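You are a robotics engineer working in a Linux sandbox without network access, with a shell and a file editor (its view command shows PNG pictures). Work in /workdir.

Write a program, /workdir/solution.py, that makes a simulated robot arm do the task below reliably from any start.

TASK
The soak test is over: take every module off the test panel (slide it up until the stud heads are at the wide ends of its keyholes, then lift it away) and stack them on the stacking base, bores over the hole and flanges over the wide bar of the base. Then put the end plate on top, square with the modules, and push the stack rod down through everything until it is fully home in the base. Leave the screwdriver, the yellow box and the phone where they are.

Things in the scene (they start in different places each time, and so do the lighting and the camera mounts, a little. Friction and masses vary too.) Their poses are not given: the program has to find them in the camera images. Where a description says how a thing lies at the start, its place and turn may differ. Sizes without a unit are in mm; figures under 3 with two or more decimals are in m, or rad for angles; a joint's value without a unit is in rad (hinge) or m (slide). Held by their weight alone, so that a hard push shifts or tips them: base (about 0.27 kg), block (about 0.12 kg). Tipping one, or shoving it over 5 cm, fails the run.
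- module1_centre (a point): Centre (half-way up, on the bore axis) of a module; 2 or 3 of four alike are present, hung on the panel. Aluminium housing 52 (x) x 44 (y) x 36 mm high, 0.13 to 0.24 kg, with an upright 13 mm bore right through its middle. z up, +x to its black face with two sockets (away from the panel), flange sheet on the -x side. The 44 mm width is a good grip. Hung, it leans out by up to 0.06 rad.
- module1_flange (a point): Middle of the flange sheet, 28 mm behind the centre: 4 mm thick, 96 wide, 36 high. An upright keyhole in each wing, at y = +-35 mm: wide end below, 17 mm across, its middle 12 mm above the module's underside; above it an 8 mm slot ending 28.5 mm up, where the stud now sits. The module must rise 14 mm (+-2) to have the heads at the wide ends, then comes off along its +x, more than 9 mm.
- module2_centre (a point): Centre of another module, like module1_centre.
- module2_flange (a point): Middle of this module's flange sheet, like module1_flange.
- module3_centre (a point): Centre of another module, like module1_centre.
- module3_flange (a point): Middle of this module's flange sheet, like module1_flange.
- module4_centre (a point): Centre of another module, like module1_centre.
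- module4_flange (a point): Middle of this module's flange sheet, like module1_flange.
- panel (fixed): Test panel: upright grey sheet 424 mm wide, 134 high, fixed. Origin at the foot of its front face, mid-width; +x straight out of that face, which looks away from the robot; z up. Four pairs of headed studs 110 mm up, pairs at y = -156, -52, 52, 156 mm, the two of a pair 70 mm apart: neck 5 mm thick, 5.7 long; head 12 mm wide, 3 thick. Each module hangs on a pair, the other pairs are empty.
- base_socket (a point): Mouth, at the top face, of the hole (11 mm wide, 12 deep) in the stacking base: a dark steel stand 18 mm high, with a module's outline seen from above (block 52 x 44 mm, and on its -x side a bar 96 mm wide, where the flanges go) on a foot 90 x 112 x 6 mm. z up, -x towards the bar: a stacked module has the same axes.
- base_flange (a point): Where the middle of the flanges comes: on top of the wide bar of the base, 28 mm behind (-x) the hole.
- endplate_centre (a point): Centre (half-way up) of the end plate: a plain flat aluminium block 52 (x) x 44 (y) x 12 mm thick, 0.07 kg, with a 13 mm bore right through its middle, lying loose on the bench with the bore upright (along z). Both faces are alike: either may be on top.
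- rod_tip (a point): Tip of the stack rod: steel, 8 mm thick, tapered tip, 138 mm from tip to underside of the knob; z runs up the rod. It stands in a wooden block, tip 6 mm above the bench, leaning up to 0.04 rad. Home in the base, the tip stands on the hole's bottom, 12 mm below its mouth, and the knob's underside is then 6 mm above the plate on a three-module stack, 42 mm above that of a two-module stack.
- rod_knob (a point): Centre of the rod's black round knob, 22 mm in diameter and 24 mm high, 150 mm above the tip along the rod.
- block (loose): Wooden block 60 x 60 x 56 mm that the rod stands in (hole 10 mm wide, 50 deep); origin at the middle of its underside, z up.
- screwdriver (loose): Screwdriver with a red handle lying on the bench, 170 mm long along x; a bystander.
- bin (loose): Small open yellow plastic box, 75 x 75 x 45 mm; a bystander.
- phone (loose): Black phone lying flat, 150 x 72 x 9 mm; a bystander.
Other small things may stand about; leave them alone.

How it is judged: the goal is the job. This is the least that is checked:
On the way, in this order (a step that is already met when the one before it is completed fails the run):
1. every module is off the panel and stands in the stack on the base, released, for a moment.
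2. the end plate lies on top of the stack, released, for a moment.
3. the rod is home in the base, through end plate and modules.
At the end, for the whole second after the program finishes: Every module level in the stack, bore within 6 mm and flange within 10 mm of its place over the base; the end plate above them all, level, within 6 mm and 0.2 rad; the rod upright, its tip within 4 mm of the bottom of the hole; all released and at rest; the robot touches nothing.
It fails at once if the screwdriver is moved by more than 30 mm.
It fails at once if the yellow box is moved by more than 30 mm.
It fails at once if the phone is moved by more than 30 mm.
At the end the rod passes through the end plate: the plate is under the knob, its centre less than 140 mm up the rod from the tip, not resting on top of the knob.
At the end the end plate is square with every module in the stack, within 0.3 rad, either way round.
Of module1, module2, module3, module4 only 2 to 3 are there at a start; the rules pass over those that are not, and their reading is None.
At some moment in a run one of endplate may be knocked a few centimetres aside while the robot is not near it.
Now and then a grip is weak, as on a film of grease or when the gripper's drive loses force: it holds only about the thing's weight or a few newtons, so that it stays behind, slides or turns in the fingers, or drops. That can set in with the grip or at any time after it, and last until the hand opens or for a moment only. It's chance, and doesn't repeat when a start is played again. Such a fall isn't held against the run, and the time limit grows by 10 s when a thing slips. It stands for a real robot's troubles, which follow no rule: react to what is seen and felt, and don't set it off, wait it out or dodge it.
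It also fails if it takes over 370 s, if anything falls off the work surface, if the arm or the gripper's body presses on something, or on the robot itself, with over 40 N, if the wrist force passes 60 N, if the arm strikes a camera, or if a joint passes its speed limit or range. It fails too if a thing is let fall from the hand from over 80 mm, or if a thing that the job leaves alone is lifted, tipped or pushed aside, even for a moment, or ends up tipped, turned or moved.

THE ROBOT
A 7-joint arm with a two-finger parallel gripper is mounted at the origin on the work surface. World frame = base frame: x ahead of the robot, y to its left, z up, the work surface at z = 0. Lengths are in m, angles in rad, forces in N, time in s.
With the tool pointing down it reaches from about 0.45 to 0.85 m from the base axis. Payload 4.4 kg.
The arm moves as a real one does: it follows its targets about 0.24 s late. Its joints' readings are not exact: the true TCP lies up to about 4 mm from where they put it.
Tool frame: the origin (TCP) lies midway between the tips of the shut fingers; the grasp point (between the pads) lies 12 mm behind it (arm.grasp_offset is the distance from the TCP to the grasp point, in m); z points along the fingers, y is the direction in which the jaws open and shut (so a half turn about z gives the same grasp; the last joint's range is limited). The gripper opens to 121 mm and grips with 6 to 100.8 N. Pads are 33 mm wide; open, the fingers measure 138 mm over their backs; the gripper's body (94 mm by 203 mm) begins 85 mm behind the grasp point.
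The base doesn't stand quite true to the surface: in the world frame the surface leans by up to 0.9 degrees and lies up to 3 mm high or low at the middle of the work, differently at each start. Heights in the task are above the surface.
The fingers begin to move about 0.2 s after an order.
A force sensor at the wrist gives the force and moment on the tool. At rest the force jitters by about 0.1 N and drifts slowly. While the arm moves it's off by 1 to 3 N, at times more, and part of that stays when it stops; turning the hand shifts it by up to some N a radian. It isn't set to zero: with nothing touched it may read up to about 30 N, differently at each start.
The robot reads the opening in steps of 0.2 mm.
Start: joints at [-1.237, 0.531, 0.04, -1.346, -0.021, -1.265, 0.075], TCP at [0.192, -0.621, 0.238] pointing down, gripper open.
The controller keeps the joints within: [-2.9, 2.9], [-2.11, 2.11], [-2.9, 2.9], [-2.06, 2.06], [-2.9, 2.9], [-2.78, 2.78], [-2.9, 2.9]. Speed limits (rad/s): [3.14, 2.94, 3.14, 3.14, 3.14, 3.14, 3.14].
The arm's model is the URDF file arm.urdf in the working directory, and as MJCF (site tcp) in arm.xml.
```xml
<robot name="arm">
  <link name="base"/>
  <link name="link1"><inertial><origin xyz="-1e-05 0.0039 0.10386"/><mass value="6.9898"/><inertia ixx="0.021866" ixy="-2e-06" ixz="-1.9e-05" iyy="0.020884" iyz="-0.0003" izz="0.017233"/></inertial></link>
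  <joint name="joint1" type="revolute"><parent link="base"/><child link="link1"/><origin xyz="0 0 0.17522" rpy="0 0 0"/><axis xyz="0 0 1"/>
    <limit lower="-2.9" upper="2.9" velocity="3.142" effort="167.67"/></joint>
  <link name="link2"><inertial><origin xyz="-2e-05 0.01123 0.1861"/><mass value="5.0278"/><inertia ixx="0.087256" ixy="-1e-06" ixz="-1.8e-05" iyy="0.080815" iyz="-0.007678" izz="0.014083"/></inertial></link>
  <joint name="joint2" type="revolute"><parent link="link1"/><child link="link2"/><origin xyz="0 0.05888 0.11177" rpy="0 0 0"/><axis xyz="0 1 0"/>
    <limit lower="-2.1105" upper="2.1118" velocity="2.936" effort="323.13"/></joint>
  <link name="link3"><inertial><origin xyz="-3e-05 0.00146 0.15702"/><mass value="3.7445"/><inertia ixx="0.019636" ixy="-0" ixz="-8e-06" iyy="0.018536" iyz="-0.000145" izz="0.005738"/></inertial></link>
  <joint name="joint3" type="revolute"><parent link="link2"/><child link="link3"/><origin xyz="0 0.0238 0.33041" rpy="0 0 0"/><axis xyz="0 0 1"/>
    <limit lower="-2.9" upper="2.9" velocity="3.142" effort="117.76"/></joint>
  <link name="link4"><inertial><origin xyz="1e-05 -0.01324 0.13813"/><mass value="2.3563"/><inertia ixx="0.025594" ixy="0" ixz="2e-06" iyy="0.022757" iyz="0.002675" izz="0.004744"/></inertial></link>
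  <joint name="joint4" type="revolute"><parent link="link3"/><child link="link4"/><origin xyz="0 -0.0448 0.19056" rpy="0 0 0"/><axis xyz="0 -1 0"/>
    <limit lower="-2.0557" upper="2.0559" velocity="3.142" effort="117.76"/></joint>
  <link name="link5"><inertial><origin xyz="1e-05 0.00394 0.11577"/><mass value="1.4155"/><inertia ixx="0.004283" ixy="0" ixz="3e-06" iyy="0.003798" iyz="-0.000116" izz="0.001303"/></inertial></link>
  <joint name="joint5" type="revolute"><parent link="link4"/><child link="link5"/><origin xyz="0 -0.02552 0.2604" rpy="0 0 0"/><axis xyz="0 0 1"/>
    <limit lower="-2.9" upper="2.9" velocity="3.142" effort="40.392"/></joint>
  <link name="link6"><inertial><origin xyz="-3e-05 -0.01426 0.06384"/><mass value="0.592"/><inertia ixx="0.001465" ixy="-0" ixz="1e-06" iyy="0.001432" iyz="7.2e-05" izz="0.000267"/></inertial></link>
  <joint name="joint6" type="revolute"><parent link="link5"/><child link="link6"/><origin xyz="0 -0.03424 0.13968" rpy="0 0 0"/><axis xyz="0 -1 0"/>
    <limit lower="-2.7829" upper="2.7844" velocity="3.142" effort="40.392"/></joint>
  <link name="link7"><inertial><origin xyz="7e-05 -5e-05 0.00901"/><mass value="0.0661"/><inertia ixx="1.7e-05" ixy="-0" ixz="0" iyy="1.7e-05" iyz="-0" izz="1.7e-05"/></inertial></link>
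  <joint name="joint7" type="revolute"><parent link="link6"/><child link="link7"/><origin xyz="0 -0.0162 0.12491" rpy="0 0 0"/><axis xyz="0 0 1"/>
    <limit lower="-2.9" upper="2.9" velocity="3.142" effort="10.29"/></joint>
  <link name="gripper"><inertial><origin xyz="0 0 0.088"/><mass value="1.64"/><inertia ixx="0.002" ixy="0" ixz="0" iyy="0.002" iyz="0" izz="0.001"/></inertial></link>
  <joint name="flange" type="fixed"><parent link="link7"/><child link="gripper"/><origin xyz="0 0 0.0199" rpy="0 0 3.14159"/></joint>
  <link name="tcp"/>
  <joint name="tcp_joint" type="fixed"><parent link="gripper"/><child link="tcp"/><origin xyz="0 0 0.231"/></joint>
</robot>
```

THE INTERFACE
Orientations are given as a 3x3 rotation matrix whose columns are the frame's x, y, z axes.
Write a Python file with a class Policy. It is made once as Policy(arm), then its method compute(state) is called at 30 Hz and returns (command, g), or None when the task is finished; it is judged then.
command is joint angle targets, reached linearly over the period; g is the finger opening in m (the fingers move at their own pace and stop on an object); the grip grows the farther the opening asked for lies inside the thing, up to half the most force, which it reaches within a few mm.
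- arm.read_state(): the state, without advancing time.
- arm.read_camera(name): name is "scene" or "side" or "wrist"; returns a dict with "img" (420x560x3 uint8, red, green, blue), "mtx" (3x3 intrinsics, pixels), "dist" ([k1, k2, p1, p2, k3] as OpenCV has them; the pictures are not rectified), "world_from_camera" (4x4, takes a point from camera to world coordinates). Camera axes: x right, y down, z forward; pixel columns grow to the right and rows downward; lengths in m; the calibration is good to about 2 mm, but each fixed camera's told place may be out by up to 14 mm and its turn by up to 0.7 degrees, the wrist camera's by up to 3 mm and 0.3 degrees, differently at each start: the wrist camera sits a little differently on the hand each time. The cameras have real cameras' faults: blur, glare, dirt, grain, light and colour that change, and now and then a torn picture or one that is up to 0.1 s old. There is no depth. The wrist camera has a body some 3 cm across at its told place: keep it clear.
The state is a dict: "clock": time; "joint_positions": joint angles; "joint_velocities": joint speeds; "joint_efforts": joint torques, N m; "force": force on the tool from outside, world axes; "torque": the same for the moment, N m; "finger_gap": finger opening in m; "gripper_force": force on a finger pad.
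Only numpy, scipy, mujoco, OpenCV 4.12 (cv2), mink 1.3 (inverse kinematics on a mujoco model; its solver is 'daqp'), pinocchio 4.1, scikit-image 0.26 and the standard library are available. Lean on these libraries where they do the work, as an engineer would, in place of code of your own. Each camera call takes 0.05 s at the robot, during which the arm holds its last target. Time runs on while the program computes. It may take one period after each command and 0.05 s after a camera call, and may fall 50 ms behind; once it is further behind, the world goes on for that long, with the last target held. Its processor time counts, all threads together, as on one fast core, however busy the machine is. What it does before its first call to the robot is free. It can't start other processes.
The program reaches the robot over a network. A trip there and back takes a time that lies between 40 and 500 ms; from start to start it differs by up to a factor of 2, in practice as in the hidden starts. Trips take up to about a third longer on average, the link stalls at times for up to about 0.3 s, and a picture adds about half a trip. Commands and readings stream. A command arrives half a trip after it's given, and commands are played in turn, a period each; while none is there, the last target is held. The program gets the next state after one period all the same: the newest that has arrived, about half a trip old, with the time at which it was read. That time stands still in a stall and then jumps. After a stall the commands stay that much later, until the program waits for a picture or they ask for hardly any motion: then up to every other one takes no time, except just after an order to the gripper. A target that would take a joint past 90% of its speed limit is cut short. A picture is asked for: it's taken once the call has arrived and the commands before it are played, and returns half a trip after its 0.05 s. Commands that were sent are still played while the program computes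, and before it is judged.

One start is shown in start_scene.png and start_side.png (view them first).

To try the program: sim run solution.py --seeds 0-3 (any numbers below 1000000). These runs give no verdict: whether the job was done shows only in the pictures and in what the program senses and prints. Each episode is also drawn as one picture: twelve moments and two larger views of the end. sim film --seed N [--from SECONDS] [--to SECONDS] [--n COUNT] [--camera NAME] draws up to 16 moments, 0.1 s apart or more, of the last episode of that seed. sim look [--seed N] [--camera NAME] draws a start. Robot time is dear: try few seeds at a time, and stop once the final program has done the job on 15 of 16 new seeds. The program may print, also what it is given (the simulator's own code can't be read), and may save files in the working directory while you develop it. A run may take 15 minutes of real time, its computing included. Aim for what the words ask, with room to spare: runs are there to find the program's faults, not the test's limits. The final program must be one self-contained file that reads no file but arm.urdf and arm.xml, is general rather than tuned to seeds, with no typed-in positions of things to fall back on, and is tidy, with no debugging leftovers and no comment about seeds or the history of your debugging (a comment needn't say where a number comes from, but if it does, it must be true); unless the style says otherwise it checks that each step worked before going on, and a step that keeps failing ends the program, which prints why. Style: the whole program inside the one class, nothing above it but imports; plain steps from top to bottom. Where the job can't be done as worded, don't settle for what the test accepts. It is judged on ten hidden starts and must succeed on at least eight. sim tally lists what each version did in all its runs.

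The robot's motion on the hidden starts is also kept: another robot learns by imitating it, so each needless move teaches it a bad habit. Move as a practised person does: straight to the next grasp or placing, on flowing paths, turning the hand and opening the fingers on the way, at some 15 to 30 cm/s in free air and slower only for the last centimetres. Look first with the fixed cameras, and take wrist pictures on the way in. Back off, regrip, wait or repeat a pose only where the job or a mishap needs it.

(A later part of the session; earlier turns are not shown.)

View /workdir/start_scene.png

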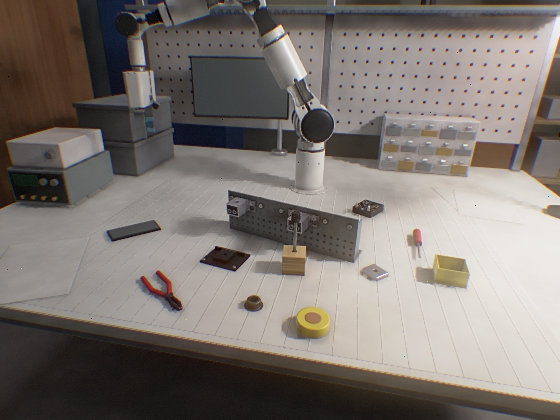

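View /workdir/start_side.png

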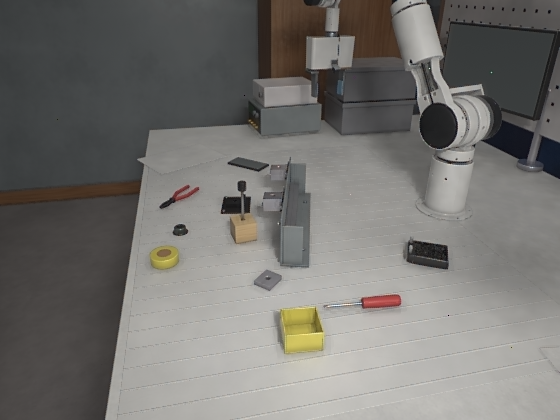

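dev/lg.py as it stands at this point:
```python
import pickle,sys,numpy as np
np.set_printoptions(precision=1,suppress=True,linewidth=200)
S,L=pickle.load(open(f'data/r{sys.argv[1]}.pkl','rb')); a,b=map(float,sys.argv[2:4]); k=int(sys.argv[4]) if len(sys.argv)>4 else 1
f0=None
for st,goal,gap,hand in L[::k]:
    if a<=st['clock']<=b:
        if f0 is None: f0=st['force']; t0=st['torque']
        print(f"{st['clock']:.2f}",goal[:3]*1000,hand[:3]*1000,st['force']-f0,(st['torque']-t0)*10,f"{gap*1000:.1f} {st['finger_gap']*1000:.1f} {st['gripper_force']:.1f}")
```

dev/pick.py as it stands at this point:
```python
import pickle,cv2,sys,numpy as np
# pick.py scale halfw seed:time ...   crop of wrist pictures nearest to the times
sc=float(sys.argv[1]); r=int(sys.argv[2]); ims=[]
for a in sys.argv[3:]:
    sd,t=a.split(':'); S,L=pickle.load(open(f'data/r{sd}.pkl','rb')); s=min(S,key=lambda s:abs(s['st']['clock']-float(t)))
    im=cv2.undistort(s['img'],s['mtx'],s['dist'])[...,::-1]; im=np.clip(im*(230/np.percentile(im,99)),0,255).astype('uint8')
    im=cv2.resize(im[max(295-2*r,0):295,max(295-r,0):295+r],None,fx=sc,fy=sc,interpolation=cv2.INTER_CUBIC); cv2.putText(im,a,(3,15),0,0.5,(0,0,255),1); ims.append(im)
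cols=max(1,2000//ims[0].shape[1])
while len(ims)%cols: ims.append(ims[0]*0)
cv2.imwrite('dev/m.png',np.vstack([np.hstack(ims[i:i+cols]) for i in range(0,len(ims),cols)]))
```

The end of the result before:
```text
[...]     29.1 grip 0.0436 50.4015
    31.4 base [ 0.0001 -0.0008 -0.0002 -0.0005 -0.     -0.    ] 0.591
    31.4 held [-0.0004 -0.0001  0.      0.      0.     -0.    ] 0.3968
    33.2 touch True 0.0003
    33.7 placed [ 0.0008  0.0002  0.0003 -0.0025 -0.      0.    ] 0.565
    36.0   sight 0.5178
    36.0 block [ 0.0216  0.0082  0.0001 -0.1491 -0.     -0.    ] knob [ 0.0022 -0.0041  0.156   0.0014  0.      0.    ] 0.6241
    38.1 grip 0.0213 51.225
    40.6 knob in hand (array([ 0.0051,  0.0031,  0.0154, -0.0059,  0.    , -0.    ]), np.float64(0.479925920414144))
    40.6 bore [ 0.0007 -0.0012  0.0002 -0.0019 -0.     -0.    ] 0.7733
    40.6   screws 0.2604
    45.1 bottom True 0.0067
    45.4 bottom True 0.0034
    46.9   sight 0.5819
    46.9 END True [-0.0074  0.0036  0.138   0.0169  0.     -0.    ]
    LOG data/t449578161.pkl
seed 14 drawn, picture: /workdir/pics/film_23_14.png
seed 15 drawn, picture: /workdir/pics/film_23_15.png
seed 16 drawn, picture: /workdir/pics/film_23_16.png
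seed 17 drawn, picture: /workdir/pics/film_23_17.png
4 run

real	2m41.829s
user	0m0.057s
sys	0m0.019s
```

```bash
cd /workdir; python dev/lg.py 14 58.6 63 3; echo; python dev/lg.py 17 43.6 46 2;echo;  python dev/lg.py 16 66.5 70 3; python dev/pick.py 1.1 290 15:49.1 15:56.8 15:58.7 15:63 15:65.5 15:77.5 14:55.4 14:68.2 16:42.4 16:63.4 16:72.8 17:46.9
```

View /workdir/dev/m.png

```text
58.61 [ 642.4 -106.1  208.4] [ 642.4 -106.3  253.1] [0. 0. 0.] [0. 0. 0.] 16.0 21.1 50.4
58.72 [ 642.4 -106.1  200.5] [ 642.4 -106.3  245.1] [ 0.4 -0.5  0.6] [0.1 0.1 0.3] 16.0 21.1 50.4
58.83 [ 642.4 -106.   192.6] [ 642.4 -106.3  236.8] [-0.2 -0.4 -0.7] [0.2 0.2 0.3] 16.0 21.1 50.4
58.91 [ 642.4 -106.   184.7] [ 642.4 -106.3  230.3] [-0.2 -0.1 -0.6] [-0.1  0.1  0.3] 16.0 21.1 50.4
59.02 [ 642.4 -106.   177.1] [ 642.4 -106.3  221.9] [-1.2 -0.5 -0.1] [0.1 0.2 0.2] 16.0 21.1 50.4
59.10 [ 642.4 -106.   172.4] [ 642.5 -106.3  215.4] [-0.6  0.   0.3] [0.1 0.1 0. ] 16.0 21.1 50.4
59.23 [ 642.4 -106.   168.7] [ 642.5 -106.3  205.6] [0.4 0.2 0.4] [0.2 0.1 0.3] 16.0 21.1 50.4
59.30 [ 642.4 -106.   164.9] [ 642.5 -106.3  199.7] [ 0.1 -0.3 -0.3] [0.  0.  0.2] 16.0 21.1 50.4
59.42 [ 642.4 -106.   161.4] [ 642.5 -106.3  190.5] [ 0.1  0.1 -0.6] [ 0.1 -0.   0.2] 16.0 21.1 50.4
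59.51 [ 642.4 -106.   160.2] [ 642.4 -106.3  183.6] [-0.4  0.  -0.4] [0.1 0.1 0.2] 16.0 21.1 50.4
59.62 [ 642.4 -106.   159.1] [ 642.3 -106.3  176.5] [-0.4  0.2 -0. ] [0.1 0.1 0.2] 16.0 21.1 50.4
59.70 [ 642.4 -106.   158. ] [ 642.4 -106.3  173. ] [-0.3 -0.6 -0.1] [0.1 0.1 0.1] 16.0 21.1 50.4
59.82 [ 642.4 -106.   156.9] [ 642.5 -106.3  168.2] [-0.1 -0.3 -0.1] [0.1 0.  0.3] 16.0 21.1 50.4
59.92 [ 642.4 -106.   155.8] [ 642.4 -106.3  164.6] [-0.1  0.1 -0.2] [0.  0.1 0.2] 16.0 21.1 50.4
60.02 [ 642.4 -106.   155.1] [ 642.4 -106.3  161.9] [-0.6  0.  -0.3] [0.2 0.  0.3] 16.0 21.1 50.4
60.12 [ 642.4 -106.   154.8] [ 642.4 -106.2  160.3] [-0.2  0.1 -0.4] [0.1 0.2 0.1] 16.0 21.1 50.4
60.22 [ 642.4 -106.   153.7] [ 642.5 -106.2  159.2] [-0.2 -0.  -0.1] [-0.   0.2  0.2] 16.0 21.1 50.4
60.32 [ 642.4 -106.   152.6] [ 642.5 -106.   157.9] [-0.4  0.2 -0.2] [-0.1  0.2  0.2] 16.0 21.1 50.4
60.42 [ 642.4 -106.   151.5] [ 642.5 -106.   156.6] [-0.1 -0.  -0.6] [0.  0.1 0.2] 16.0 21.1 50.4
60.52 [ 642.4 -106.   150.4] [ 642.4 -106.   155.8] [-0.4  0.  -0.3] [0.1 0.1 0.3] 16.0 21.1 50.4
60.62 [ 642.4 -106.   149.7] [ 642.5 -106.   155.2] [-0.3  0.2  0.5] [0.2 0.1 0.2] 16.0 21.1 50.4
60.71 [ 642.4 -106.   149.2] [ 642.7 -106.   154.7] [-0.5 -0.1  4.1] [0.2 0.9 0.1] 16.0 21.1 50.4
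60.82 [ 642.4 -106.   154.7] [ 643.1 -106.1  154.3] [-0.8 -0.2  9. ] [0.  2.1 0.2] 16.0 21.1 50.4
60.92 [ 642.4 -106.   159.2] [ 643.5 -106.1  153.8] [-1.3 -0.1 13.7] [-0.1  3.2  0.3] 16.0 21.1 50.4
61.02 [ 642.7 -106.   160.5] [ 642.7 -106.   152.1] [-1.3 -0.4 -0.1] [0.8 2.8 0.2] 16.0 21.1 50.4
61.10 [ 645.2 -106.   160.5] [ 642.  -105.9  150.3] [-0.4 -0.2 -0.5] [0.4 1.4 0.2] 16.0 21.1 50.4
61.22 [ 645.4 -106.   159.8] [ 642.1 -105.9  149.6] [-0.1 -0.1 -0.2] [0.3 1.1 0.2] 16.0 21.1 50.4
61.30 [ 645.4 -106.   158.7] [ 641.7 -105.9  150.5] [-0.  -0.2 -1. ] [0.1 0.3 0.1] 16.0 21.1 50.4
61.42 [ 645.4 -106.   157.6] [ 642.  -105.9  155. ] [-0.3 -0.7 -0.5] [0.3 1.  0.1] 16.0 21.1 50.4
61.52 [ 645.4 -106.   156.5] [ 643.  -106.   158.3] [-0.7 -0.   0.3] [0.2 0.8 0.2] 16.0 21.1 50.4
61.62 [ 645.4 -106.   155.4] [ 644.2 -106.   160. ] [-0.4 -0.1 -0.1] [0.1 0.4 0.3] 16.0 21.1 50.4
61.72 [ 645.4 -106.   154.9] [ 645.  -106.   160.4] [-0.3  0.1 -0. ] [0.1 0.3 0.3] 16.0 21.1 50.4
61.81 [ 645.4 -106.   154.1] [ 645.1 -106.   159.6] [-0.  -0.1  0. ] [0.2 0.  0.3] 16.0 21.1 50.4
61.92 [ 645.4 -106.   153.3] [ 645.1 -106.   158.8] [-0.5 -0.3  6.4] [0.2 0.4 0.3] 16.0 21.1 50.4
62.02 [ 645.4 -106.   159.9] [ 645.7 -106.   158.5] [-1.1 -0.2 10.7] [0.3 3.1 0.3] 16.0 21.1 50.4
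62.12 [ 645.4 -106.   164.4] [ 646.3 -106.1  158.3] [-1.6  0.  13.8] [0.1 4.3 0.2] 16.0 21.1 50.4
62.22 [ 644.4 -106.   164. ] [ 646.8 -106.2  158.1] [-1.8 -0.2 16. ] [0.5 5.4 0.3] 16.0 21.1 50.4
62.32 [ 641.4 -106.   161.9] [ 647.3 -106.4  157.9] [-2.  0. 19.] [0.8 6.3 0.2] 16.0 21.1 50.4
62.42 [ 639.4 -106.   160.6] [ 647.3 -106.3  157.9] [-1.5 -0.2 15.8] [0.5 5.1 0.3] 16.0 21.1 50.4
62.51 [ 639.4 -106.   160.5] [ 646.3 -106.2  158.6] [-0.4 -0.3  3.9] [0.8 2.3 0.2] 16.0 21.1 50.4
62.60 [ 639.4 -106.   164.9] [ 645.4 -106.1  160. ] [-0.1  0.2 -0.4] [0.2 0.1 0.1] 16.0 21.1 50.4
62.73 [ 639.6 -105.9  166. ] [ 645.  -106.1  162. ] [ 0.4 -0.1  0.1] [ 0.1 -0.6  0.3] 16.0 21.1 50.4
62.82 [ 640.9 -104.5  163.4] [ 643.  -105.8  162.1] [ 0. -0.  0.] [0.1 0.2 0.1] 16.0 21.1 50.4
62.92 [ 642.3 -103.1  160.8] [ 641.3 -105.6  161.4] [ 0.8  0.  -0.2] [-0.2 -1.6  0.2] 16.0 21.1 50.4

43.63 [631.4  26.3 171.1] [631.6  26.1 202.7] [0. 0. 0.] [0. 0. 0.] 16.0 21.1 50.4
43.68 [631.4  26.3 168.6] [631.6  26.1 198.8] [ 0.6 -0.4  0.2] [-0.1 -0.1  0. ] 16.0 21.1 50.4
43.77 [631.4  26.3 166.1] [631.6  26.2 192.3] [-0.4  0.4  0.5] [-0.2 -0.   0.2] 16.0 21.1 50.4
43.83 [631.4  26.3 163.6] [631.5  26.2 187.1] [ 0.3 -0.4 -0.1] [-0.1  0.   0.1] 16.0 21.1 50.4
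43.90 [631.4  26.3 161.9] [631.4  26.3 182.4] [ 0.3 -0.1  0.2] [-0.1 -0.1 -0.1] 16.0 21.1 50.4
43.96 [631.4  26.3 161.3] [631.3  26.3 178.9] [ 0.2 -0.5  0.9] [-0.3 -0.   0.1] 16.0 21.1 50.4
44.03 [631.4  26.3 160.6] [631.4  26.3 175.2] [-0.  -0.5 -0.4] [ 0.1 -0.1  0.2] 16.0 21.1 50.4
44.08 [631.4  26.3 159.9] [631.4  26.3 173. ] [ 0.8 -0.5  0.2] [-0.1  0.1  0.1] 16.0 21.1 50.4
44.16 [631.4  26.3 159.1] [631.5  26.3 170. ] [ 0.7 -0.3  0.3] [-0.2  0.1  0.1] 16.0 21.1 50.4
44.23 [631.4  26.3 158.4] [631.5  26.3 167.1] [ 0.3 -0.8  0.2] [-0.1 -0.   0.2] 16.0 21.1 50.4
44.30 [631.4  26.3 157.7] [631.4  26.3 165. ] [ 0.5 -1.1  0.2] [-0.1  0.1  0.1] 16.0 21.1 50.4
44.36 [631.4  26.3 156.9] [631.4  26.3 163.6] [ 0.1 -0.3  0.1] [-0.1  0.1  0.1] 16.0 21.1 50.4
44.43 [631.4  26.3 156.2] [631.4  26.4 162.2] [ 0.5 -0.1  0.1] [-0.3  0.  -0. ] 16.0 21.1 50.4
44.50 [631.4  26.3 155.8] [631.5  26.3 161.3] [ 0.4 -0.7  0.4] [-0.1 -0.1  0. ] 16.0 21.1 50.4
44.56 [631.4  26.3 155.1] [631.5  26.3 160.5] [ 0.4 -0.4  0.2] [-0.   0.   0.2] 16.0 21.1 50.4
44.63 [631.4  26.3 154.4] [631.5  26.3 159.6] [0.3 0.  0.5] [-0.3  0.1  0.1] 16.0 21.1 50.4
44.70 [631.4  26.3 153.6] [631.4  26.3 158.8] [ 0.  -0.3  0.1] [-0.3  0.9  0.1] 16.0 21.1 50.4
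44.77 [631.4  26.3 152.9] [631.4  26.3 158. ] [ 0.4 -0.5  0.2] [-0.3  0.8 -0. ] 16.0 21.1 50.4
44.83 [631.4  26.3 152.2] [631.4  26.3 157.2] [ 0.2 -0.5  0.3] [-0.2  0.7  0. ] 16.0 21.1 50.4
44.90 [631.4  26.3 151.4] [631.4  26.3 156.6] [ 0.4 -0.7 -0.1] [-0.2  0.8  0. ] 16.0 21.1 50.4
44.97 [631.4  26.3 150.7] [631.4  26.3 156. ] [ 0.2 -0.2  3.3] [-0.2  1.1 -0. ] 16.0 21.1 50.4
45.03 [631.4  26.3 150.1] [631.7  26.3 155.6] [-0.2 -0.5  6.5] [ 0.2  2.2 -0. ] 16.0 21.1 50.4
45.10 [631.4  26.3 155.8] [632.   26.3 155.4] [-0.4 -0.2  9.6] [ 0.6  3.  -0. ] 16.0 21.1 50.4
45.17 [631.4  26.3 158.5] [632.3  26.4 155.1] [-0.7 -0.1 12.4] [ 1.   3.9 -0.1] 16.0 21.1 50.4
45.23 [631.4  26.3 161.3] [632.6  26.3 154.9] [-1.1  0.2 15.5] [1.5 5.  0. ] 16.0 21.1 50.4
45.30 [631.7  26.3 161.6] [632.9  26.3 154.6] [ 0.5 -0.7  5.7] [0.4 4.1 0.1] 16.0 21.1 50.4
45.36 [631.9  26.2 152.9] [631.9  26.2 152.9] [-0.1 -1.1 -0.7] [-1.2  3.2  0.1] 16.0 21.1 50.4
45.43 [631.9  26.2 152.9] [631.2  26.1 151.9] [ 0.3 -0.7  0.2] [-0.4  1.6  0.1] 50.0 21.1 50.4
45.50 [631.9  26.2 152.9] [630.7  26.1 152.4] [ 0.1 -0.6 -0.7] [-0.4  1.1  0.1] 50.0 21.1 50.4
45.57 [631.9  26.2 152.9] [630.6  26.1 154.2] [ 0.6 -0.6 -0.3] [-0.3  1.1 -0. ] 50.0 21.1 50.4
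45.63 [631.9  26.2 152.9] [631.   26.2 156.7] [ 0.5 -0.3  0. ] [-0.   0.1 -0. ] 50.0 21.1 50.4
45.70 [631.9  26.2 152.9] [631.7  26.2 158.2] [ 0.9 -0.3  1.2] [-0.2  0.2 -0.1] 50.0 21.1 50.4
45.77 [631.9  26.2 152.9] [632.   26.2 157.9] [-0.  -0.4  0.7] [-0.4  1.9  0. ] 50.0 21.1 50.4
45.83 [631.9  26.2 152.9] [632.2  26.3 156.6] [-0.1 -0.7 -0.1] [-0.4  1.6  0.1] 50.0 21.7 4.9
45.90 [631.9  26.2 153.6] [632.3  26.3 155.4] [ 0.8 -0.5  0.9] [-0.  -0.1  0. ] 50.0 29.0 0.0
45.96 [631.8  26.2 157.6] [632.2  26.3 154.6] [ 0.5 -0.6  0.6] [-0.1 -0.  -0.1] 50.0 37.7 0.0

66.53 [610.3  18.6 189.3] [610.6  17.8 224.4] [0. 0. 0.] [0. 0. 0.] 16.0 21.1 50.4
66.63 [610.3  18.7 181.5] [610.5  17.8 215.9] [ 0.4 -0.4 -0.4] [-0.   0.   0.1] 16.0 21.1 50.4
66.73 [610.2  18.7 175.7] [610.5  17.9 208.1] [ 1.3 -0.3 -0.3] [-0.1 -0.   0.1] 16.0 21.1 50.4
66.82 [610.2  18.7 172. ] [610.5  18.1 201.6] [ 1.1 -0.2 -0.4] [-0.   0.1  0.1] 16.0 21.1 50.4
66.92 [610.2  18.7 168.2] [610.4  18.4 193.1] [ 0.1  0.2 -0.5] [-0.2  0.   0.1] 16.0 21.1 50.4
67.02 [610.2  18.7 164.5] [610.3  18.5 186.1] [ 0.7  0.2 -1.2] [ 0.1 -0.1  0.2] 16.0 21.1 50.4
67.12 [610.2  18.7 162.6] [610.2  18.6 179.4] [ 0.8  0.3 -0.7] [ 0.1 -0.1  0.2] 16.0 21.1 50.4
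67.22 [610.2  18.7 161.5] [610.3  18.6 174.6] [ 0.5 -0.3 -0.6] [-0.1  0.1  0.2] 16.0 21.1 50.4
67.33 [610.2  18.7 160.4] [610.3  18.7 170.5] [ 0.4  0.3 -0.7] [-0.2  0.1  0.2] 16.0 21.1 50.4
67.42 [610.2  18.7 159.3] [610.3  18.7 166.8] [ 1.  -0.1 -0.7] [ 0.2 -0.   0.1] 16.0 21.1 50.4
67.53 [610.2  18.7 158.2] [610.2  18.7 164.1] [ 0.7  0.2 -0.4] [-0.   0.1 -0. ] 16.0 21.1 50.4
67.62 [610.2  18.7 157.1] [610.3  18.7 162.6] [ 0.5 -0.5 -0.5] [-0.1 -0.1  0.2] 16.0 21.1 50.4
67.72 [610.2  18.7 156. ] [610.3  18.7 161.4] [ 0.5 -0.4 -0.6] [-0.1  0.1  0.1] 16.0 21.1 50.4
67.82 [610.2  18.7 154.9] [610.3  18.7 160.2] [ 0.5 -0.4 -0.4] [-0.3  0.1  0.2] 16.0 21.1 50.4
67.93 [610.2  18.7 153.8] [610.3  18.7 158.8] [ 0.6 -0.3 -0.3] [-0.1  0.1  0.4] 16.0 21.1 50.4
68.03 [610.2  18.7 152.7] [610.3  18.7 157.8] [ 0.4 -0.2  2.6] [-0.1  0.9  0.2] 16.0 21.1 50.4
68.12 [610.2  18.7 157.2] [610.6  18.7 157.2] [-0.5 -0.2  7.6] [-0.3  3.5  0.2] 16.0 21.1 50.4
68.23 [610.2  18.7 160.2] [610.4  18.7 156.2] [-0.4  0.3 -0.3] [-0.8  5.1  0.1] 16.0 21.1 50.4
68.33 [610.2  18.7 163.2] [609.8  18.6 154.2] [-0.3 -0.3 -0.3] [-0.7  3.   0.2] 16.0 21.1 50.4
68.42 [612.2  18.7 162.8] [609.8  18.7 153.2] [ 0.1 -0.1 -0.7] [-0.4  2.5  0.1] 16.0 21.1 50.4
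68.53 [613.2  18.7 162.2] [609.6  18.6 154.1] [ 0.5  0.1 -1.3] [-0.1  0.8  0.1] 16.0 21.1 50.4
68.63 [613.2  18.7 161.1] [609.8  18.6 157.9] [ 0.6 -0.2 -0.9] [-0.3  1.7  0.1] 16.0 21.1 50.4
68.72 [613.2  18.7 160. ] [610.8  18.7 160.8] [ 0.4 -0.1 -0.2] [-0.1  1.3  0.1] 16.0 21.1 50.4
68.83 [613.2  18.7 158.9] [612.   18.8 162.4] [ 0.9  0.  -0.6] [-0.1 -0.2  0.1] 16.0 21.1 50.4
68.92 [613.2  18.7 157.8] [612.9  18.9 162.6] [ 0.6 -0.  -0.4] [-0.2  0.7 -0. ] 16.0 21.1 50.4
69.03 [613.2  18.7 156.7] [613.   18.9 161.8] [ 0.5 -0.2  5.1] [-0.   0.9  0.1] 16.0 21.1 50.4
69.13 [613.2  18.7 163. ] [613.3  18.9 161.5] [-0.1 -0.2 10.4] [-0.1  3.2 -0.1] 16.0 21.1 50.4
69.23 [613.2  18.7 167.5] [613.7  19.  161.2] [-1.  -0.3 15.1] [-0.7  6.8  0.3] 16.0 21.1 50.4
69.33 [612.2  18.7 166.9] [614.  19. 161.] [-1.6 -0.3 17.9] [-0.9  9.1 -0. ] 16.0 21.1 50.5
69.42 [609.2  18.7 164.3] [614.   19.  161.1] [-1.2 -0.4 11.5] [-0.8  7.5  0. ] 16.0 21.1 50.5
69.53 [613.6  19.  162. ] [613.4  19.  162.2] [ 1.   0.2 -0.7] [0.  0.4 0.2] 16.0 21.1 50.4
69.62 [613.6  19.  166.5] [613.   18.9 164.1] [ 0.7  0.1 -0.5] [0.1 0.  0.1] 16.0 21.1 50.4
69.73 [613.4  19.1 167.5] [612.3  18.9 165.3] [ 1.1 -0.2 -0.1] [ 0.1 -0.2  0.1] 16.0 21.1 50.4
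69.83 [611.9  20.3 165.2] [611.5  18.8 164.8] [ 0.2 -0.2 -0.5] [-0.   0.7  0.1] 16.0 21.1 50.4
69.93 [610.4  21.6 162.8] [612.1  18.8 164.3] [ 0.4 -0.4 -1.1] [-0.1  0.3  0.3] 16.0 21.1 50.4
```

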